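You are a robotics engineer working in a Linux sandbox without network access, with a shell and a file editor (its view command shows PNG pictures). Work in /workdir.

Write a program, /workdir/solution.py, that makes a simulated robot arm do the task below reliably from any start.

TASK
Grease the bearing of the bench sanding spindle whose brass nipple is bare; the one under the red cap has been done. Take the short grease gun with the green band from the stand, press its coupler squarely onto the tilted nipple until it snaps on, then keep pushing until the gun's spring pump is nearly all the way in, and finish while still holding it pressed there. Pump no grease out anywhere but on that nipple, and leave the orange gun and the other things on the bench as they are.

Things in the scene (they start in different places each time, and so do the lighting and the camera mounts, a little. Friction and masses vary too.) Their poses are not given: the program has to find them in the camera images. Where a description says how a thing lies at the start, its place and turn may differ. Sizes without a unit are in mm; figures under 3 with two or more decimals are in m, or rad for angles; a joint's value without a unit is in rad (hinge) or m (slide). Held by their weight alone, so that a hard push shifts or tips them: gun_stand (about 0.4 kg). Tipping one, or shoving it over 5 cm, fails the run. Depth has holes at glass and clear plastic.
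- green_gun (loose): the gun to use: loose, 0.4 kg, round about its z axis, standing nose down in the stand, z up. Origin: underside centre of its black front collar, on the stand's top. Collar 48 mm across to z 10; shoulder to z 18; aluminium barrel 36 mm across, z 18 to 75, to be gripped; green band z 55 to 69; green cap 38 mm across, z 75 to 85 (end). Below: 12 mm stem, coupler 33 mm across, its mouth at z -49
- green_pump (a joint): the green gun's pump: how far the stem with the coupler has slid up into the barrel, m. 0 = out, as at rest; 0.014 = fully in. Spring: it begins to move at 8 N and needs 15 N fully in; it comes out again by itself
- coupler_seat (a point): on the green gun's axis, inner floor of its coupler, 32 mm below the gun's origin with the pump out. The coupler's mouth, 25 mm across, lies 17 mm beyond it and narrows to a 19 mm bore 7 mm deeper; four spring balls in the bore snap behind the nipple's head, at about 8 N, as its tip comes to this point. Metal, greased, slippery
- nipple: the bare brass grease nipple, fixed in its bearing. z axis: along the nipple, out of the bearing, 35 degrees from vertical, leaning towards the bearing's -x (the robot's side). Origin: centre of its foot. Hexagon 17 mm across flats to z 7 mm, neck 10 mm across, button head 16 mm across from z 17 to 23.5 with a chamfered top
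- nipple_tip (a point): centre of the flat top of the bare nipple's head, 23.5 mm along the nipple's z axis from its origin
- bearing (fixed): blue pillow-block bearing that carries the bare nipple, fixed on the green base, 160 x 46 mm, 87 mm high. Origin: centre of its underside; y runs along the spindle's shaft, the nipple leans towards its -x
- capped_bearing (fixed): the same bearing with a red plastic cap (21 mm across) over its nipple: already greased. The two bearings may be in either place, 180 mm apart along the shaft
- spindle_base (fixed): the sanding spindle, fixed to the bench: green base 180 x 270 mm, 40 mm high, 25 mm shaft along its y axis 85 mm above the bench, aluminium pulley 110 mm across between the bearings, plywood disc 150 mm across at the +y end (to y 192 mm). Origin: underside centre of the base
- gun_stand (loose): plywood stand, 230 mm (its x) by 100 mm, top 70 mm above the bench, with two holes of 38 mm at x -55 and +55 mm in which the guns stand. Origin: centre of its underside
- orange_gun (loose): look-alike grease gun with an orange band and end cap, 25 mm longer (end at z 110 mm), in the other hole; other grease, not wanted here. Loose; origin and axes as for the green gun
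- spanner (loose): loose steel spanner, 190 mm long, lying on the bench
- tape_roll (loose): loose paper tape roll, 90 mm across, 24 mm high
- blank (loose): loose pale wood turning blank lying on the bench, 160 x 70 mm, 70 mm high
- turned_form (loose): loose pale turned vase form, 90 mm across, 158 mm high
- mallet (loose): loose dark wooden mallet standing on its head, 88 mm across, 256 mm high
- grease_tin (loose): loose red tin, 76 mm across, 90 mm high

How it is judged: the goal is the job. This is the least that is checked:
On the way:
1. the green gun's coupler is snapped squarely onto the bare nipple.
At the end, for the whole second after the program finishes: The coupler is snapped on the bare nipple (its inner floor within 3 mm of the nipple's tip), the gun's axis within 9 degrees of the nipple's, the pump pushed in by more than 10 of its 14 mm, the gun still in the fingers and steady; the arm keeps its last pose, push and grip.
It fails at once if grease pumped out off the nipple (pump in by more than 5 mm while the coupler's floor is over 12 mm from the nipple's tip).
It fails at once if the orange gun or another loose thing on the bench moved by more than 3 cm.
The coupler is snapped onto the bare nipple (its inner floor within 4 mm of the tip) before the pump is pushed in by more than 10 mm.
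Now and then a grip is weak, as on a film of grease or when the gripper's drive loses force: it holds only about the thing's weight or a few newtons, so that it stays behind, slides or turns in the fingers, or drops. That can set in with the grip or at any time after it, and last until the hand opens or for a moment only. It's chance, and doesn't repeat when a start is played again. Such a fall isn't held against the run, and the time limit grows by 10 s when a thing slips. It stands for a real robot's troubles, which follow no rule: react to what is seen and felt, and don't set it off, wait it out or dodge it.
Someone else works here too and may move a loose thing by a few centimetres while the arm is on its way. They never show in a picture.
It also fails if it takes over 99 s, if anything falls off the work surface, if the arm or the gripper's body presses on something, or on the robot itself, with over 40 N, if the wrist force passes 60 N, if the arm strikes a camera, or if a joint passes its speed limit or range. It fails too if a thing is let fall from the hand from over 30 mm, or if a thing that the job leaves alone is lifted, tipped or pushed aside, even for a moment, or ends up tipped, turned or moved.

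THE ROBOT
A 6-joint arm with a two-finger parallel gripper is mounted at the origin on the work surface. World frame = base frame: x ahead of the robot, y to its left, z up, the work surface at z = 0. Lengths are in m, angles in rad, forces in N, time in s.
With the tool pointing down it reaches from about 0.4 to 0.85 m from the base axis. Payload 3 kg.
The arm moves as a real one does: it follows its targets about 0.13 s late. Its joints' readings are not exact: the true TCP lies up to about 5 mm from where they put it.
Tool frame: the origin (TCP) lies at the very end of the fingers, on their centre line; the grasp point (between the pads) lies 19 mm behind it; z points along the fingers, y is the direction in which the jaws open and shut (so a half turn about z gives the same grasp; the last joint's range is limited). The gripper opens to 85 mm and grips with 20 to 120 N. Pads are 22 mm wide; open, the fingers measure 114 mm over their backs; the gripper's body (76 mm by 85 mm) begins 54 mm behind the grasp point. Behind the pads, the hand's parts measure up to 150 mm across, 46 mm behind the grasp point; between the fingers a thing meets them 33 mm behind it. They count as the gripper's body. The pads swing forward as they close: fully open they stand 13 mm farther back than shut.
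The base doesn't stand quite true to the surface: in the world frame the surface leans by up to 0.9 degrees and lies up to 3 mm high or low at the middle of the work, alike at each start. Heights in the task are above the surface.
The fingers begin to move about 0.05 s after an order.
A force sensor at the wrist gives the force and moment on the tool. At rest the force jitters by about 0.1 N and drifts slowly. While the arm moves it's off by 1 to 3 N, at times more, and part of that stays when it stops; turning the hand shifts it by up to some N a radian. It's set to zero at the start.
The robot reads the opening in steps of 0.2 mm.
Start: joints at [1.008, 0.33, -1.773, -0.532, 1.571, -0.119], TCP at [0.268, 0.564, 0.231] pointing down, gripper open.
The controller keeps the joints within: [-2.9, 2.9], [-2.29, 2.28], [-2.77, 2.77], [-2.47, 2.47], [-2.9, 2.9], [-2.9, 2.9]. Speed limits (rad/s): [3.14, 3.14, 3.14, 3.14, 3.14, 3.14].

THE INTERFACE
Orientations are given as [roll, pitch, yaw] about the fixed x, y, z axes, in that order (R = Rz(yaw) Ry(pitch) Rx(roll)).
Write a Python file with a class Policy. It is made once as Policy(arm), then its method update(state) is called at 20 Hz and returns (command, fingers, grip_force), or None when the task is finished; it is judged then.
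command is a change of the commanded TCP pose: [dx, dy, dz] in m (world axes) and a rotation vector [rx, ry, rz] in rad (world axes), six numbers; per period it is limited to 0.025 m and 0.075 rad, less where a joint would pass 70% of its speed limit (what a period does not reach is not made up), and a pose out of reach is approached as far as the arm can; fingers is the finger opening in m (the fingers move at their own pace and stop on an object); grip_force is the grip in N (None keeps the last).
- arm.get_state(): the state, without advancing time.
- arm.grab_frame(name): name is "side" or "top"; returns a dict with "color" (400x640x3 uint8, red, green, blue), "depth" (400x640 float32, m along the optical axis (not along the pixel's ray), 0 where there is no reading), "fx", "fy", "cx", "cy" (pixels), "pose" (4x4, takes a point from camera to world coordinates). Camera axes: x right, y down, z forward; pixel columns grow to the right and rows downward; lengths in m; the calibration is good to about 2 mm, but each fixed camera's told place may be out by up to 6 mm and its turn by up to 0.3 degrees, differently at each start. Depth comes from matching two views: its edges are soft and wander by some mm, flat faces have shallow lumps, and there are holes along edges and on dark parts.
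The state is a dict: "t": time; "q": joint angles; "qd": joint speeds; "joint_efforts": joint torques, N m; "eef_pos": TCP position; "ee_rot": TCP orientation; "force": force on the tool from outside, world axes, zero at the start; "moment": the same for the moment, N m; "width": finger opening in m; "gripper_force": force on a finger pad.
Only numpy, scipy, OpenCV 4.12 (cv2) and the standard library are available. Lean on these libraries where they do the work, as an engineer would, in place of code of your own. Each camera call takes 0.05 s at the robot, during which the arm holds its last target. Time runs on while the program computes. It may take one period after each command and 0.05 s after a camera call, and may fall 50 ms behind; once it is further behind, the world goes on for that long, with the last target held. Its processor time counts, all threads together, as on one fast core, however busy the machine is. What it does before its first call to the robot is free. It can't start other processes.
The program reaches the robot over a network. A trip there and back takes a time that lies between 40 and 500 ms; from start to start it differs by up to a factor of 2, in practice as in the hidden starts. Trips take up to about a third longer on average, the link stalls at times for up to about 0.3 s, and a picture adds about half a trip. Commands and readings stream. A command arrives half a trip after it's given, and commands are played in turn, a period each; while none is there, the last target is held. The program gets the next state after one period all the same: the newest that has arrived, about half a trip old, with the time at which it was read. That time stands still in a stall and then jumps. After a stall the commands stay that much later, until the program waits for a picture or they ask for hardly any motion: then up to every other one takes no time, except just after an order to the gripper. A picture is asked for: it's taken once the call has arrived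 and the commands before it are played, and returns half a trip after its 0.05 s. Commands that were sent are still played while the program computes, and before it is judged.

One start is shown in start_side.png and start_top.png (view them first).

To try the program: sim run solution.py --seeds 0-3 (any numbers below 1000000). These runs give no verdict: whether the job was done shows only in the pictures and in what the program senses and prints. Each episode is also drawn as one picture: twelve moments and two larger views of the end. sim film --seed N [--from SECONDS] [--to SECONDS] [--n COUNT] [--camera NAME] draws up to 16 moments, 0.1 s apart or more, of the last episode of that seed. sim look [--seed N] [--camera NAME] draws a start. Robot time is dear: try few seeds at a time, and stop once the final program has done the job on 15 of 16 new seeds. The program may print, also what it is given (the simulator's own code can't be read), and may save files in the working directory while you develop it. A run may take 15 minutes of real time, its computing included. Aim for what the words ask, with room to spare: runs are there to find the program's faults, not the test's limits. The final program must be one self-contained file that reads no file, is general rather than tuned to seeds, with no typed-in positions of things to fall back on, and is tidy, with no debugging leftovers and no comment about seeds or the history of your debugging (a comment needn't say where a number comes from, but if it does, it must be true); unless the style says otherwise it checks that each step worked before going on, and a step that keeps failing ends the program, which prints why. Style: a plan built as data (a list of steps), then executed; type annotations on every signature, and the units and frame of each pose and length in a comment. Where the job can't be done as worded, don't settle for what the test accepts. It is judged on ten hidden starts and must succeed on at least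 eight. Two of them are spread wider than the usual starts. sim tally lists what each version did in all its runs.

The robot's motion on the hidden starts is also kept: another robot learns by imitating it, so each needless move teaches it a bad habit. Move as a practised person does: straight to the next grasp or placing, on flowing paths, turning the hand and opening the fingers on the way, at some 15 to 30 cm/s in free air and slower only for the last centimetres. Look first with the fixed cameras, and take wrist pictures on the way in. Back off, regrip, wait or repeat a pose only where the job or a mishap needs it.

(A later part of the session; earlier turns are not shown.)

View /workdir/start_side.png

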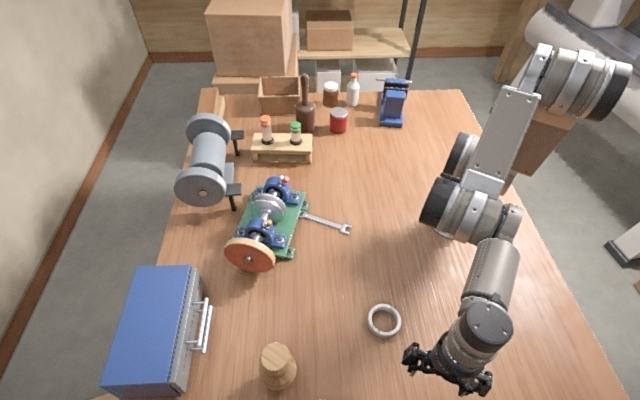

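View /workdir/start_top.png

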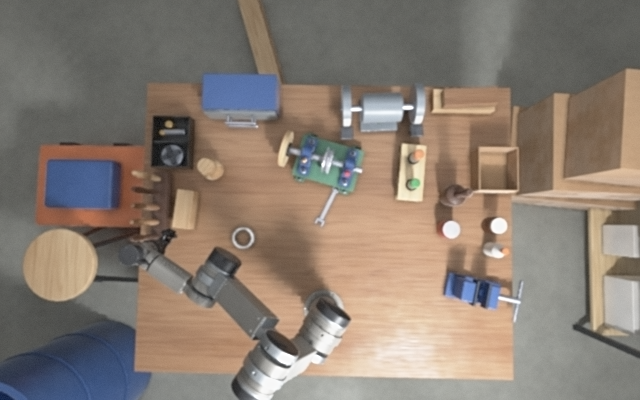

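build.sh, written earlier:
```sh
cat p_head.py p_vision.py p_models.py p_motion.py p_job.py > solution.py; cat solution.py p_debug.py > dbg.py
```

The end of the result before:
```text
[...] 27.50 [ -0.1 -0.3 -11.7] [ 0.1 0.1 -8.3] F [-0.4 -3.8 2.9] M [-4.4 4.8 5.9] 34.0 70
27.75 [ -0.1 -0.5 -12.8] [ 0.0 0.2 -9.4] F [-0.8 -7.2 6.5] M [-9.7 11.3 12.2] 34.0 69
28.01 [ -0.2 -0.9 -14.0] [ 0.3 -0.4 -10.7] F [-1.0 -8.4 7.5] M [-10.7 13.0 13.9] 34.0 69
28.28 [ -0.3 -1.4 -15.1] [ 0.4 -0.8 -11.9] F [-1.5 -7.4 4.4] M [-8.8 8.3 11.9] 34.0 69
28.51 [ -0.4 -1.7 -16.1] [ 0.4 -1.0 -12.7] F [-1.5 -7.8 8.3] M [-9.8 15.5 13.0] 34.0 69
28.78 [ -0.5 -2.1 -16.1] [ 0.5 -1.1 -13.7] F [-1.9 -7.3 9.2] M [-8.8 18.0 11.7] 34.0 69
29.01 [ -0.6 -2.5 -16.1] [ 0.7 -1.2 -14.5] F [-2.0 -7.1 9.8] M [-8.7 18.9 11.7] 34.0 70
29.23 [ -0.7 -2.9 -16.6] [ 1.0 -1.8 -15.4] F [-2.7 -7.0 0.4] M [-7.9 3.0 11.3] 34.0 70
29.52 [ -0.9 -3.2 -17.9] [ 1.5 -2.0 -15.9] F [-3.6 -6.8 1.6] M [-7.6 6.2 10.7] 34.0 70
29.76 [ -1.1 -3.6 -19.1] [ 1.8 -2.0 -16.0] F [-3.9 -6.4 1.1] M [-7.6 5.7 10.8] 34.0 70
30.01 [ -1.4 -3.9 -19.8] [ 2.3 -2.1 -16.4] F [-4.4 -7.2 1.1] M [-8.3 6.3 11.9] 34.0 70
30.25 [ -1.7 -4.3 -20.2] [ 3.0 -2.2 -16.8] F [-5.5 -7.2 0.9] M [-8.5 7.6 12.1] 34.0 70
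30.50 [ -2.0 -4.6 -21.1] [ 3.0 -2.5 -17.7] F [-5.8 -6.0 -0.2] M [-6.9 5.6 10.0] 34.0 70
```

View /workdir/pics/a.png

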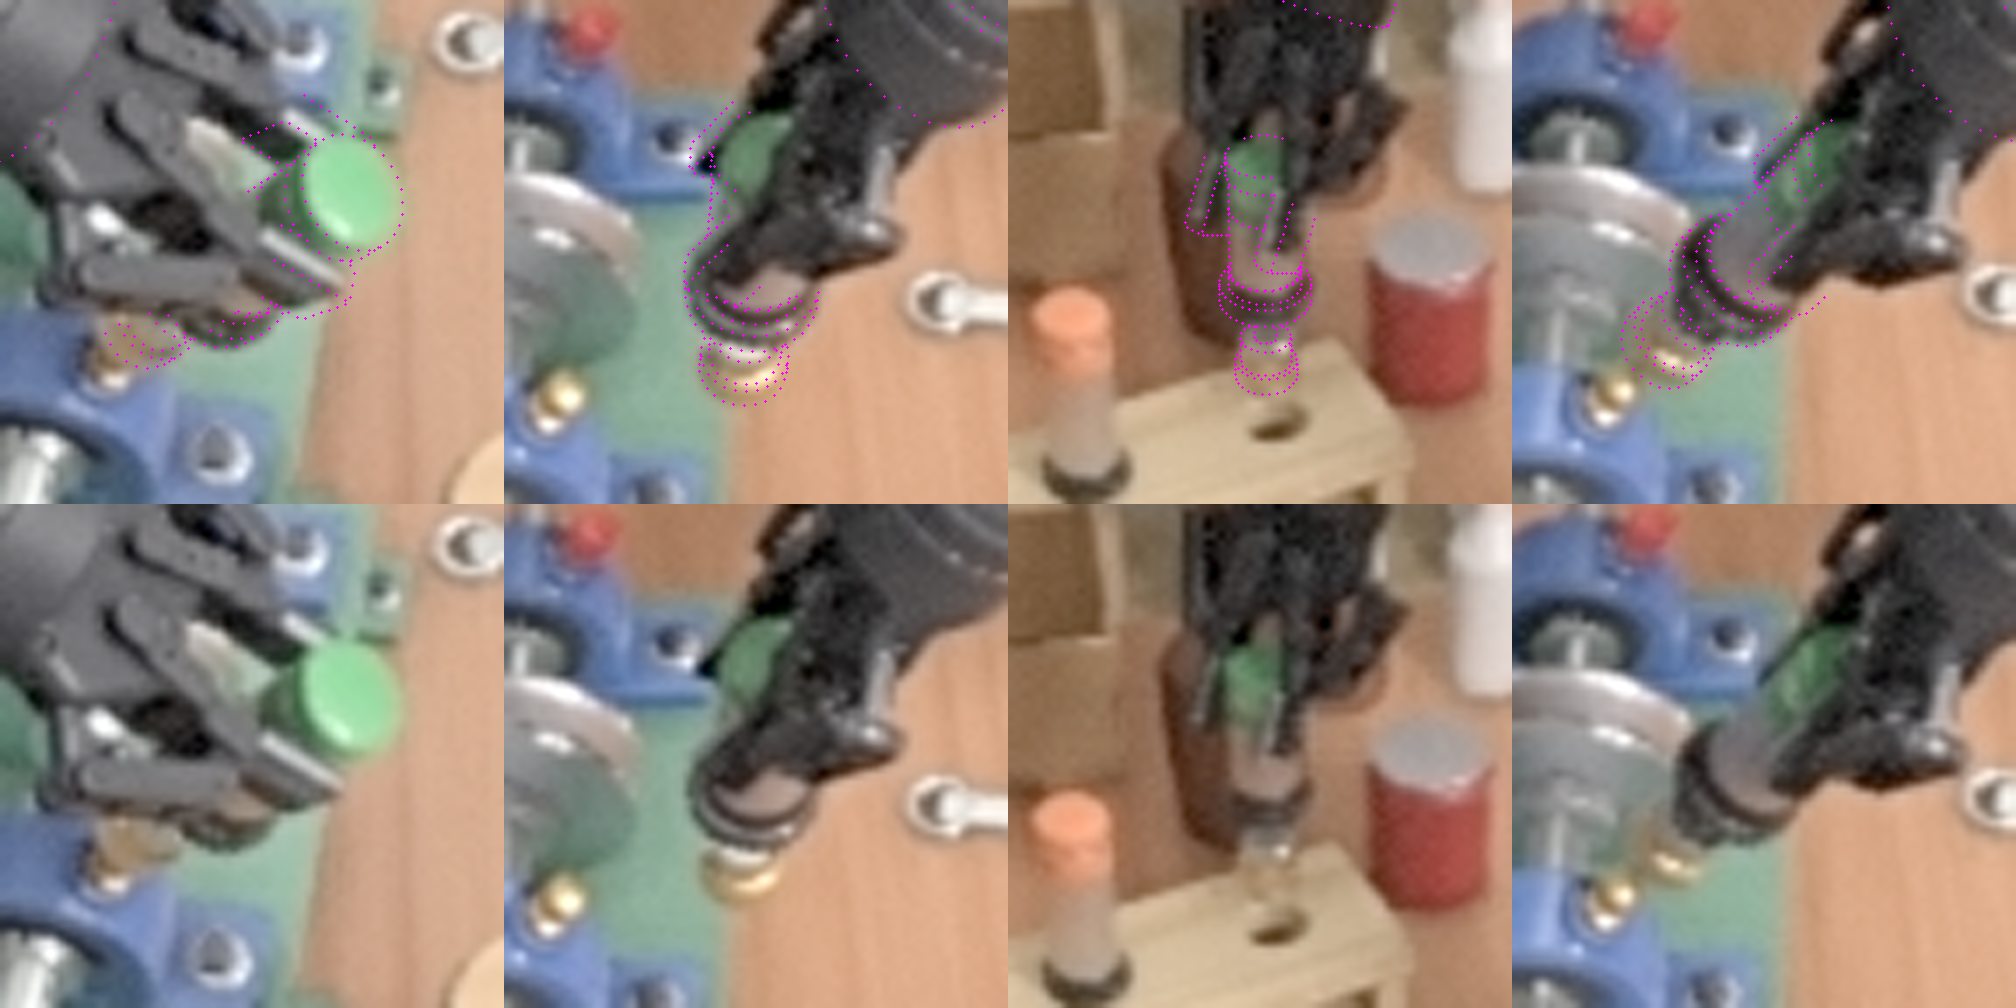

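```bash
cd /workdir && sh build.sh && wc -l solution.py && cat p_head.py p_vision.py p_models.py
```

```bash
cd /workdir && cat p_motion.py; cat p_debug.py; cat summ.py; sim tally
```

```bash
cd /workdir && cat p_job.py
```

```text
1067 solution.py
"""Takes the green grease gun from its stand, snaps it onto the bare nipple and holds its pump pressed in.

Lengths are in m, angles in rad, forces in N. A pose is a 4x4 matrix; poses and vectors are in the world frame
unless a comment names another. The cameras' and the arm's errors are each larger than the coupler's mouth allows,
so the hand is measured against its target in the same pictures, and the last millimetres are felt.
"""
from __future__ import annotations

from collections import Counter, deque
from collections.abc import Callable, Generator, Iterator, Sequence
from dataclasses import dataclass
from itertools import product
from typing import Any

import cv2
import numpy as np
from scipy.interpolate import BSpline
from scipy.ndimage import gaussian_filter1d
from scipy.optimize import least_squares
from scipy.spatial.transform import Rotation

Array = np.ndarray
Ticks = Iterator[None]  # an activity; it yields once in each control period
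UP = np.array([0.0, 0.0, 1.0])
PERIOD = 0.05  # s

# Vision
WORK_X, WORK_Y = (0.15, 0.85), 0.6  # m, world: the part of the bench that is searched
EDGE_SPACING = 0.004  # m between a model's edge points
EDGE_CONTRAST = 0.12  # log colour per pixel at which an edge counts half
EDGE_NOISE = 0.5  # pixels
EDGE_SHARE = 0.4  # weight of an edge point, whose error is much like its neighbours'
DEPTH_NOISE = 0.002  # m, of a whole patch
MIN_SUPPORT = 0.3  # least edge support of a fit that is believed

# Arm: m
SHOULDER_HEIGHT, SIDE_OFFSET, UPPER_ARM, FOREARM, WRIST_LINK, TOOL_LENGTH = 0.2755, 0.0742, 0.3619, 0.3148, 0.232, 0.2269
ELBOW_LEAST, ELBOW_PLANNED, ELBOW_MOST = 0.45, 2.6, 2.69  # rad of bend; plans leave room for later corrections
WRIST_RANGE = np.array([2.4, 2.8, 2.8])  # rad either way, joints 4 to 6
FREE_SPEED, NEAR_SPEED, ACCELERATION = 0.28, 0.1, 0.6  # m/s, m/s, m/s^2
TRAVEL_LEVEL, CARRY_LEVEL = 0.24, 0.28  # m, world z of the TCP that clears the things: empty, and with the gun
TURN_SPEED, JOINT_SPEED = 0.9, 1.4  # rad/s

# Hand
PAD_CENTRE = 0.019  # m behind the TCP
OPENING, GRIP_FORCE = 0.068, 70.0  # m, N
HELD_WIDTH = (0.031, 0.041)  # m: openings that mean the barrel is between the pads
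SENSOR_BACK = 0.19  # m behind the TCP: the point about which moments are read

# Gun: m along its z axis
MOUTH_Z, GRIP_Z, END_Z = -0.049, 0.053, 0.085
BORE_DEPTH = 0.017  # m from the coupler's mouth to its floor
PUMP_PRELOAD, PUMP_RATE, PUMP_GOAL = 8.65, 500.0, 0.0126  # N as the wrist feels it, N/m, m
STAND_HEIGHT = 0.07  # m above the bench

# Spindle
NIPPLE_TILT = np.radians(35)
BEARING_Y, SHAFT_Z, NIPPLE_FOOT, NIPPLE_LENGTH = 0.09, 0.085, 0.0445, 0.0235  # m, spindle's frame
AIM_OFFSET = np.array([0.001, 0.0, 0.0015])  # m, nipple's frame: how far, on average, the tip is felt from where it is seen
STANDOFF = 0.025  # m from the nipple's tip to the coupler's mouth when the two are sighted

# Pressing
PRESS_SPEED = 0.015  # m/s
FEEDBACK_DELAY = 0.7  # s from a command to the reading that shows it, roughly
GIVE_RATE = 2.5e-4  # m/s for each N of sideways force
SAFE_LEAD = 0.0035  # m: less than the pump's stroke that would put out grease
SLIP_TRAVEL = 0.028  # m by which the gun can slide back in the fingers before its collar or cap stops it


class StepFailed(Exception):
    """A step's check did not pass."""


class GunLost(StepFailed):
    """The gun is no longer between the fingers."""


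class GunFallen(StepFailed):
    """The gun is neither in the hand nor in the stand."""


class GunSlipped(StepFailed):
    """The gun is between the fingers, but they do not hold it firmly."""


class NippleMissed(StepFailed):
    """The coupler did not go onto the nipple."""


# ---------------------------------------------------------------- poses and solids
def pose(position: Sequence[float] = (0, 0, 0), turn: Sequence[float] = (0, 0, 0)) -> Array:
    """4x4 pose from a position (m) and [roll, pitch, yaw] (rad)."""
    result = np.eye(4)
    for axis, angle in zip(np.eye(3), turn):
        if angle:
            result[:3, :3] = cv2.Rodrigues(axis * angle)[0] @ result[:3, :3]
    result[:3, 3] = position
    return result


def moved(frame: Array, shift: Array) -> Array:
    """The pose shifted along the world's axes (m)."""
    result = frame.copy()
    result[:3, 3] += shift
    return result


def placed(frame: Array, position: Array) -> Array:
    """The pose with the same orientation at another position (m)."""
    return moved(frame, position - frame[:3, 3])


def at_level(frame: Array, z: float) -> Array:
    """The pose moved straight up or down to a world z (m)."""
    return moved(frame, (z - frame[2, 3]) * UP)


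def apply(frame: Array, points: Array) -> Array:
    """Points (m) of a frame, expressed in that frame's parent."""
    return points @ frame[:3, :3].T + frame[:3, 3]


class Solid:
    """Convex prism with sample points along its edges; m, in the frame of the thing it is part of."""

    def __init__(self, outline: Array, low: float, high: float, frame: Array, sharp: bool, drawn: bool) -> None:
        count = len(outline)
        side = np.roll(outline, -1, axis=0) - outline
        outward = np.c_[side[:, 1], -side[:, 0], np.zeros(count)] / np.linalg.norm(side, axis=1)[:, None]
        rims = [apply(frame, np.c_[outline, np.full(count, z)]) for z in (low, high)]
        self.normals = np.vstack([outward, -UP, UP]) @ frame[:3, :3].T
        self.offsets = np.sum(self.normals * np.vstack([rims[0], rims[0][0], rims[1][0]]), axis=1)
        rows = []  # point, direction, the two faces that meet there, whether the edge is a crease
        for i in range(count if drawn else 0):
            j = (i + 1) % count
            for a, b, *faces in ((rims[0][i], rims[0][j], i, count, 1), (rims[1][i], rims[1][j], i, count + 1, 1),
                                 (rims[0][j], rims[1][j], i, j, sharp)):
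                length = np.linalg.norm(b - a)
                parts = max(1, round(length / EDGE_SPACING))
                rows += [[*(a + (b - a) * (k + 0.5) / parts), *((b - a) / length), *faces] for k in range(parts)]
        table = np.array(rows, float).reshape(-1, 9)
        self.points, self.tangents = table[:, :3], table[:, 3:6]
        self.faces, self.crease = table[:, 6:8].astype(int), table[:, 8] > 0

    def edges(self, eye: Array) -> tuple[Array, Array]:
        """Points and directions of the creases and outlines that face the eye."""
        facing = (self.normals @ eye > self.offsets)[self.faces].sum(axis=1)
        keep = (facing == 1) | ((facing == 2) & self.crease)
        return self.points[keep], self.tangents[keep]

    def hides(self, eye: Array, points: Array) -> Array:
        """Whether the solid lies between the eye and each point."""
        rate = (points - eye) @ self.normals.T
        reach = (self.offsets - 2e-4 - self.normals @ eye) / np.where(rate == 0, 1e-12, rate)
        return np.where(rate < 0, reach, 0).max(axis=1) < np.minimum(np.where(rate < 0, 1, reach).min(axis=1), 1)


def cylinder(diameter: float, low: float, high: float, frame: Array = np.eye(4), drawn: bool = True) -> Solid:
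    """Cylinder about the frame's z axis; m. One that is not drawn only hides others."""
    angle = np.linspace(0, 2 * np.pi, int(np.clip(np.pi * diameter / EDGE_SPACING, 12, 40)), endpoint=False)
    return Solid(diameter / 2 * np.c_[np.cos(angle), np.sin(angle)], low, high, frame, False, drawn)


def box(length: float, width: float, low: float, high: float, frame: Array = np.eye(4), drawn: bool = True) -> Solid:
    """Box centred on the frame's z axis; m."""
    corners = np.array([[1, 1], [-1, 1], [-1, -1], [1, -1]]) * [length / 2, width / 2]
    return Solid(corners, low, high, frame, True, drawn)


Placed = list[tuple[list[Solid], Array]]  # things, each as its solids and its pose in the world


# ---------------------------------------------------------------- pictures
class View:
    """One picture, with its pixels placed in the world (m) and the bench's plane as it sees it."""

    def __init__(self, frame: dict[str, Any], bench: Array | None = None) -> None:
        self.colour, self.depth, self.pose = frame["color"], frame["depth"], frame["pose"]
        self.focal, self.centre = np.array([frame["fx"], frame["fy"]]), np.array([frame["cx"], frame["cy"]])
        self.eye = self.pose[:3, 3]
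        rows, columns = np.indices(self.depth.shape, dtype=np.float32)
        self.pixels = np.dstack([columns, rows])
        lens = np.array([[frame["fx"], 0, frame["cx"]], [0, frame["fy"], frame["cy"]], [0, 0, 1]])
        self.rays = cv2.transform(self.pixels, self.pose[:3, :3] @ np.linalg.inv(lens))
        self.points = self.rays * self.depth[..., None] + self.eye.astype(np.float32)
        x, y = self.points[..., 0], self.points[..., 1]
        self.on_bench = (self.depth > 0) & (x > WORK_X[0]) & (x < WORK_X[1]) & (np.abs(y) < WORK_Y)
        self.bench = self._fit_bench() if bench is None else bench  # z = bench . (x, y, 1)
        self.height = self.points[..., 2] - (self.bench[0] * x + self.bench[1] * y + self.bench[2])
        self.hsv = cv2.cvtColor(self.colour, cv2.COLOR_RGB2HSV)
        self.tone = np.log(self.colour.astype(np.float32) + 50)

    def _fit_bench(self) -> Array:
        points = self.points[self.on_bench & (np.abs(self.points[..., 2]) < 0.025)][::3].astype(float)
        design, keep = np.c_[points[:, :2], np.ones(len(points))], np.ones(len(points), bool)
        for _ in range(5):
            plane = np.linalg.lstsq(design[keep], points[keep, 2], rcond=None)[0]
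            error = points[:, 2] - design @ plane
            keep = np.abs(error) < 2.5 * error[keep].std()
        return plane

    def standing(self, x: float, y: float, height: float = 0.0, yaw: float = 0.0) -> Array:
        """World pose of a frame that is square to the bench, a height (m) above it."""
        tilt = pose((x, y, self.bench @ (x, y, 1) + height), (self.bench[1], -self.bench[0], 0))
        return tilt @ pose(turn=(0, 0, yaw))

    def at_height(self, mask: Array, height: float) -> Array:
        """World points (m) at which the masked pixels' rays pass a height above the bench."""
        normal, rays = np.array([-self.bench[0], -self.bench[1], 1]), self.rays[mask]
        return self.eye + rays * ((height + self.bench[2] - normal @ self.eye) / (rays @ normal))[:, None]

    def project(self, points: Array) -> Array:
        """Pixels (column, row) of world points."""
        local = (points - self.eye) @ self.pose[:3, :3]
        return local[..., :2] / local[..., 2:] * self.focal + self.centre

    def coloured(self, hues: tuple[int, int], saturation: int) -> Array:
        return cv2.inRange(self.hsv, (hues[0], saturation, 20), (hues[1], 255, 255)) > 0

    def contrast(self, pixels: Array, normals: Array) -> Array:
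        """Change of log colour per pixel across edges with the given normals."""
        ahead, behind = (cv2.remap(self.tone, (pixels + side * normals).astype(np.float32), None, cv2.INTER_CUBIC)
                         for side in (0.6, -0.6))
        return np.linalg.norm(ahead - behind, axis=-1) / 1.2


class Outline:
    """The visible edge points of placed things in one view; they follow the things when these move a little."""

    def __init__(self, view: View, things: Placed) -> None:
        self.view, self.local, tangents = view, [], []
        inverses = [np.linalg.inv(frame) for _, frame in things]
        for (solids, frame), inverse in zip(things, inverses):
            points, directions = map(np.vstack, zip(*(solid.edges(apply(inverse, view.eye)) for solid in solids)))
            for (others, _), other in zip(things, inverses):
                for solid in others:
                    seen = ~solid.hides(apply(other, view.eye), apply(other @ frame, points))
                    points, directions = points[seen], directions[seen]
            self.local.append(points)
            tangents.append(directions @ frame[:3, :3].T)
        world = self.world(things)
        if len(world) < 20:
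            raise StepFailed("what is looked for is hidden")
        self.pixels = view.project(world)
        along = view.project(world + 1e-3 * np.vstack(tangents)) - self.pixels
        self.normals = along[:, ::-1] * (1, -1) / np.linalg.norm(along, axis=1)[:, None]

    def world(self, things: Placed) -> Array:
        return np.vstack([apply(frame, points) for points, (_, frame) in zip(self.local, things)])

    def support(self, pixels: Array) -> Array:
        """How well (0 to 1) the picture shows the edges, for each of several layouts of their pixels."""
        contrast = self.view.contrast(pixels, self.normals)
        return np.mean(contrast / (contrast + EDGE_CONTRAST), axis=-1)

    def match(self, window: float) -> None:
        """Finds the picture's edge within a window (pixels) across each of the model's."""
        steps = np.arange(-window - 0.125, window + 0.13, 0.125)
        profile = self.view.contrast(self.pixels + steps[:, None, None] * self.normals, self.normals)
        profile = gaussian_filter1d(profile, 2, axis=0, mode="nearest")
        peaks = np.where((profile[1:-1] > profile[:-2]) & (profile[1:-1] >= profile[2:]), profile[1:-1], 0)
        best = np.argmax(np.sqrt(peaks) * np.exp(-0.5 * (steps[1:-1, None] / window) ** 2), axis=0)
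        strength = peaks[best, np.arange(len(best))]
        self.found = self.pixels + steps[best + 1, None] * self.normals
        self.weight = strength / (strength + EDGE_CONTRAST)

    def misfit(self, things: Placed) -> Array:
        """Distances of the model's edges from the matched ones, in standard deviations, with outliers subdued."""
        distance = np.sum((self.view.project(self.world(things)) - self.found) * self.normals, axis=1) / EDGE_NOISE
        return EDGE_SHARE * self.weight * np.sign(distance) * np.sqrt(np.log1p(distance ** 2))


def search(view: View, place: Callable[[Array], Placed], guesses: Array) -> Array:
    """The one of several nearby parameter sets whose edges the picture shows best."""
    outline = Outline(view, place(np.median(guesses, axis=0)))
    pixels = np.array([view.project(outline.world(place(guess))) for guess in guesses])
    return guesses[np.argmax(outline.support(pixels))]


def grid(centre: Array, *spans: tuple[float, float]) -> Array:
    """Parameter sets about a centre; each span is (half range, step)."""
    axes = [step * np.arange(-round(half / step), round(half / step) + 1) for half, step in spans]
    return centre + np.array(list(product(*axes)))


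def refine(view: View, place: Callable[[Array], Placed], guess: Array,
           extra: Callable[[Array], Array] = lambda _: np.zeros(0)) -> tuple[Array, float]:
    """Parameters that lay the model's edges on the picture's and keep extra misfits small, and their support."""
    for window in (2.0, 1.25, 1.0):
        outline = Outline(view, place(guess))
        outline.match(window)
        guess = least_squares(lambda x: np.r_[outline.misfit(place(x)), extra(x)], guess,
                              x_scale="jac", max_nfev=5, ftol=1e-3).x
    return guess, float(outline.support(outline.pixels[None])[0])


# ---------------------------------------------------------------- models of the things, and finding them
def nipple_frame(end: int, height: float) -> Array:
    """Pose in the spindle's frame, a height (m) up the nipple of the bearing at its +y (1) or -y (-1) end."""
    return pose((0, end * BEARING_Y, SHAFT_Z), (0, -NIPPLE_TILT, 0)) @ pose((0, 0, NIPPLE_FOOT + height))


def spindle_model() -> list[Solid]:
    """Base, disc, pulley, shaft and bearings in the spindle's frame; rounded edges make some sizes a little smaller."""
    shaft = pose((0, 0, SHAFT_Z), (-np.pi / 2, 0, 0))
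    solids = [box(0.18, 0.27, 0.0375, 0.038), cylinder(0.15, 0.172, 0.192, shaft), cylinder(0.107, -0.016, 0.016, shaft),
              cylinder(0.03, -0.14, 0.172, shaft, drawn=False)]
    for end in (-1, 1):
        y = end * BEARING_Y
        solids += [box(0.16, 0.046, 0.0515, 0.052, pose((0, y, 0))), box(0.158, 0.044, 0.038, 0.051, pose((0, y, 0)), False),
                   cylinder(0.079, y - 0.018, y + 0.018, shaft), cylinder(0.056, y, y + 0.0183, shaft),
                   cylinder(0.024, -0.005, 0.028, nipple_frame(end, 0), drawn=False)]
    return solids


def hand_model(opening: float, drawn: bool = True) -> list[Solid]:
    """Wrist and gripper in the tool's frame, at an opening (m)."""
    back = 0.013 * (opening / 0.085) ** 2.5  # the pads swing back as they open
    solids = [cylinder(*size, drawn=drawn) for size in ((0.062, -0.292, -0.261), (0.0615, -0.261, -0.173), (0.074, -0.173, -0.129))]
    solids += [box(0.026, 0.075, -0.129, -0.073, drawn=False), box(0.034, 0.125, -0.104, -0.073, drawn=False)]
    for side in (-1, 1):
        solids += [box(0.022, 0.012, -0.038 - back, -back, pose((0, side * (opening / 2 + 0.006), 0)), drawn),
                   box(0.03, 0.03, -0.073, -0.038 - back, pose((0, side * (opening / 2 + 0.015), 0)), drawn=False)]
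    return solids


SPINDLE = spindle_model()
GUN_BODY = [cylinder(0.048, 0, 0.01), cylinder(0.038, 0.01, 0.018), cylinder(0.036, 0.018, 0.055),
            cylinder(0.036, 0.055, 0.075), cylinder(0.038, 0.075, END_Z)]
GUN = GUN_BODY + [cylinder(0.012, -0.024, 0), cylinder(0.027, -0.039, -0.024), cylinder(0.033, MOUTH_Z, -0.039)]
GREEN, BLUE = (42, 92), (102, 125)  # OpenCV hues


def largest_patch(mask: Array, least: int, what: str) -> Array:
    count, labels, stats, _ = cv2.connectedComponentsWithStats(mask.astype(np.uint8))
    if count < 2 or stats[1:, cv2.CC_STAT_AREA].max() < least:
        raise StepFailed(f"{what} is not to be seen")
    return labels == 1 + np.argmax(stats[1:, cv2.CC_STAT_AREA])


def guess_spindle(top: View) -> Array:
    """Rough x, y (m) and yaw of the spindle, from the blue bearings on its green base."""
    base = top.on_bench & top.coloured(GREEN, 35) & (np.abs(top.height - 0.04) < 0.012)
    largest_patch(base, 40, "the spindle's base")
    near = np.linalg.norm(top.points[..., :2] - np.median(top.points[base][:, :2], axis=0), axis=-1) < 0.16
    blue = near & top.coloured(BLUE, 55) & (np.abs(top.height - 0.12) < 0.02)
    largest_patch(blue, 8, "a bearing")
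    points = top.at_height(blue, 0.12)[:, :2].astype(np.float32)
    _, _, centres = cv2.kmeans(points, 2, None, (cv2.TERM_CRITERIA_MAX_ITER, 20, 0), 3, cv2.KMEANS_PP_CENTERS)
    shaft = np.diff(centres[np.argsort(centres[:, 1])], axis=0)[0]
    if abs(np.linalg.norm(shaft) - 2 * BEARING_Y) > 0.02:
        raise StepFailed("the two bearings are not to be seen")
    return np.r_[centres.mean(axis=0), np.arctan2(-shaft[0], shaft[1])].astype(float)


def fit_spindle(view: View, guess: Array) -> Array:
    """The spindle's x, y (m) and yaw in this camera's world."""
    def place(x: Array) -> Placed:
        return [(SPINDLE, view.standing(x[0], x[1], 0, x[2]))]

    found, support = refine(view, place, search(view, place, grid(guess, (0.018, 0.003), (0.018, 0.003), (0, 1))))
    if support < MIN_SUPPORT:
        raise StepFailed("the spindle's outline does not match the picture")
    return found


def redness(view: View, point: Array) -> float:
    """By how much red exceeds green, less the excess of green over blue that brass has, about a world point."""
    red, green, blue = cv2.getRectSubPix(view.tone, (3, 3), tuple(view.project(point))).mean(axis=(0, 1))
    return float(red - 2 * green + blue)


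def find_bare_nipple(top: View, side: View) -> tuple[Array, Array]:
    """Pose of the bare nipple's tip in the top and in the side camera's world; its z points out of the bearing."""
    in_top = fit_spindle(top, guess_spindle(top))
    in_side = fit_spindle(side, in_top)
    yaw = (in_top[2] + in_side[2]) / 2
    spindles = [(top, top.standing(*in_top[:2], 0, yaw)), (side, side.standing(*in_side[:2], 0, yaw))]
    red = {end: sum(redness(view, (frame @ nipple_frame(end, 0.02))[:3, 3]) for view, frame in spindles) for end in (-1, 1)}
    bare = min(red, key=red.get)
    if red[-bare] - red[bare] < 0.12:
        raise StepFailed("the red cap cannot be told from the bare nipple")
    return spindles[0][1] @ nipple_frame(bare, NIPPLE_LENGTH), spindles[1][1] @ nipple_frame(bare, NIPPLE_LENGTH)


def guess_standing_gun(view: View, middle: float) -> Array:
    """Rough x, y (m) of the green gun in the stand; middle is the height (m, gun's frame) of the green that shows."""
    green = view.coloured(GREEN, 25)
    core = largest_patch(green & view.on_bench & (np.abs(view.height - STAND_HEIGHT - 0.075) < 0.03), 8, "the green gun")
    whole = green & (cv2.dilate(core.astype(np.uint8), np.ones((5, 5))) > 0)
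    return view.at_height(whole, STAND_HEIGHT + middle).mean(axis=0)[:2]


def fit_standing_gun(view: View, others: Placed) -> Array:
    """Pose, in this camera's world, of the green gun in the stand."""
    def place(x: Array) -> Placed:
        return [(GUN_BODY, view.standing(x[0], x[1], STAND_HEIGHT))] + others

    guesses = grid(guess_standing_gun(view, 0.075), (0.006, 0.002), (0.01, 0.002))
    found, _ = refine(view, place, search(view, place, guesses))
    return place(found)[0][1]


def wrist_depth_misfit(view: View, hand: Array) -> Callable[[Array], Array]:
    """For hand poses near this one: how far the depth readings lie off its round parts, in standard deviations."""
    column, row = np.maximum(view.project(apply(hand, np.array([0, 0, -0.21]))).astype(int) - 60, 0)
    local = apply(np.linalg.inv(hand), view.points[row:row + 120, column:column + 120].reshape(-1, 3))
    eye = apply(np.linalg.inv(hand), view.eye)
    body = local[:, 2] > -0.18
    radius = np.where(body, 0.0365, 0.031)
    distance = np.hypot(local[:, 0], local[:, 1])
    facing = local[:, :2] @ eye[:2] / (distance * np.hypot(eye[0], eye[1])) > 0.75
    smooth = (np.abs(local[:, 2] + 0.15) < 0.014) | (np.abs(local[:, 2] + 0.275) < 0.01)
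    keep = facing & smooth & (np.abs(distance - radius) < 0.012)
    points, radius, body = apply(hand, local[keep]), radius[keep], body[keep]

    def misfit(candidate: Array) -> Array:
        errors = np.linalg.norm(apply(np.linalg.inv(candidate), points)[:, :2], axis=1) - radius
        return np.array([errors[patch].mean() for patch in (body, ~body) if patch.sum() > 15]) / DEPTH_NOISE

    return misfit


def fit_hand(side: View, told: Array, opening: float) -> Array:
    """Pose of the hand in the side camera's world, given the pose that the joints tell."""
    model = hand_model(opening)

    def place(x: Array) -> Placed:
        return [(model, moved(told, x))]

    across = grid(np.zeros(2), (0.016, 0.002), (0.016, 0.002)) @ side.pose[:3, :2].T
    shift = search(side, place, across)
    for _ in range(2):
        depth = wrist_depth_misfit(side, moved(told, shift))
        shift, support = refine(side, place, shift, lambda x: np.r_[depth(moved(told, x)), x / 0.008])
    if support < MIN_SUPPORT:
        raise StepFailed("the hand's outline does not match the picture")
    return moved(told, shift)


def slid(grip: Array, x: Array) -> Array:
    """The gun's pose in the tool's frame after it slid across and along its axis (m) and turned about the jaws' axis."""
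    pivot = grip @ pose((0, 0, GRIP_Z), (0, x[2], 0))
    return pivot @ pose((x[0], 0, x[1] - GRIP_Z))


def likeness(view: View, guns: Array) -> Array:
    """How much the picture looks like the gun at each of several poses, by its depth, black collar and green end."""
    axes, origins = guns[:, None, :3, 2], guns[:, None, :3, 3]
    across = np.cross(axes, view.eye - origins)
    across /= np.linalg.norm(across, axis=-1, keepdims=True)
    front, angles = np.cross(across, axes), np.radians([-55, -20, 20, 55])[:, None]

    def read(image: Array, radius: float, heights: Sequence[float]) -> tuple[Array, Array]:
        ring = origins + radius * (np.cos(angles) * front + np.sin(angles) * across)
        points = np.concatenate([ring + z * axes for z in heights], axis=1)
        return cv2.remap(image, view.project(points).astype(np.float32), None, cv2.INTER_LINEAR), points

    def greenness(heights: Sequence[float]) -> Array:
        tone = read(view.tone, 0.018, heights)[0]
        return np.clip(tone[..., 1] - np.maximum(tone[..., 0], tone[..., 2]), 0, 0.2).mean(axis=1)

    depth, points = (np.concatenate(parts, axis=1) for parts in zip(read(view.depth, 0.01, (-0.042, -0.03)),
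                                                                    read(view.depth, 0.018, (0.005, 0.02, 0.035))))
    solid = np.mean(1 / (1 + ((depth - (points - view.eye) @ view.pose[:3, 2]) / 0.03) ** 2), axis=1)
    collar, barrel, coupler = (read(view.tone, radius, heights)[0].mean(axis=(1, 2)) for radius, heights in
                               ((0.023, (0.003, 0.009)), (0.018, (0.024, 0.03)), (0.014, (-0.043, -0.036, -0.029))))
    dark = np.clip(np.minimum(barrel, coupler) - collar, 0, 0.6)
    return solid + dark + 3 * (greenness((0.059, 0.066, 0.079)) - greenness((0.035, 0.043, 0.05)))


def fit_held_gun(side: View, told: Array, opening: float, grip: Array) -> tuple[Array, Array]:
    """Pose of the hand in the side camera's world, and of the gun in the tool's frame, wherever it has slipped to."""
    hand, model = fit_hand(side, told, opening), hand_model(opening)
    blinds = hand_model(opening, drawn=False)

    def place(x: Array) -> Placed:
        return [(blinds, hand), (GUN, hand @ slid(grip, x))]

    def best_near(centre: Array) -> tuple[float, Array]:
        slips = grid(centre, (0.006, 0.002), (0.006, 0.002), (0.09, 0.03))
        scenes, outline = [place(x) for x in slips], Outline(side, place(centre))
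        merit = (outline.support(np.array([side.project(outline.world(scene)) for scene in scenes]))
                 + 0.25 * likeness(side, np.array([scene[1][1] for scene in scenes])))
        return merit.max(), slips[np.argmax(merit)]

    merit, start = best_near(np.zeros(3))
    slips = grid(np.zeros(3), (0, 1), (0.028, 0.004), (0.8, 0.05))
    far = slips[np.argmax(likeness(side, np.array([hand @ slid(grip, x) for x in slips])))]
    if np.any(np.abs(far) > (1, 0.005, 0.08)):
        far_merit, far = best_near(far)
        start = far if far_merit > merit + 0.01 else start
    depth = wrist_depth_misfit(side, hand)

    def place_both(x: Array) -> Placed:
        frame = moved(hand, x[3:])
        return [(model, frame), (GUN, frame @ slid(grip, start + x[:3]))]

    found, _ = refine(side, place_both, np.zeros(6),
                      lambda x: np.r_[depth(moved(hand, x[3:])), x / (0.004, 0.004, 0.04, 0.005, 0.005, 0.005)])
    hand, grip = moved(hand, found[3:]), slid(grip, start + found[:3])
    if likeness(side, (hand @ grip)[None])[0] < 0.6:
        raise StepFailed("the gun cannot be made out in the hand")
    return hand, grip


def fit_lying_gun(view: View, before: View) -> Array:
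    """Pose, in this camera's world, of the green gun lying where the earlier picture had none; its x points up."""
    raised = (view.height > before.height + 0.015) & (before.depth > 0) & (view.height < 0.12)
    core = largest_patch(view.on_bench & raised & view.coloured(GREEN, 18), 8, "the fallen gun")
    middle = view.at_height(core, float(np.median(view.height[core]))).mean(axis=0)

    def lying(x: Array) -> Array:
        """x holds the green end's x and y, the height of what it lies on (m) and the coupler's heading."""
        return view.standing(x[0], x[1], x[2] + 0.02, x[3]) @ pose(turn=(0, -np.pi / 2 - 0.06, 0)) @ pose((0, 0, -0.07))

    def most_like(guesses: Array) -> Array:
        return guesses[np.argmax(likeness(view, np.array([lying(x) for x in guesses])))]

    level = min((0.0, 0.04, STAND_HEIGHT), key=lambda height: abs(height - np.median(before.height[core])))
    found = most_like(grid(np.r_[middle[:2], level, 0], (0.008, 0.004), (0.008, 0.004), (0, 1), (np.pi, 0.13)))
    found = most_like(grid(found, (0.006, 0.002), (0.006, 0.002), (0, 1), (0.12, 0.04)))
    free = np.eye(4)[[0, 1, 3]]
    change, _ = refine(view, lambda x: [(GUN, lying(found + x @ free))], np.zeros(3), lambda x: x / (0.003, 0.003, 0.05))
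    gun = lying(found + change @ free)
    if likeness(view, gun[None])[0] < 0.9:
        raise StepFailed("the fallen gun does not lie flat in plain view")
    return gun
```

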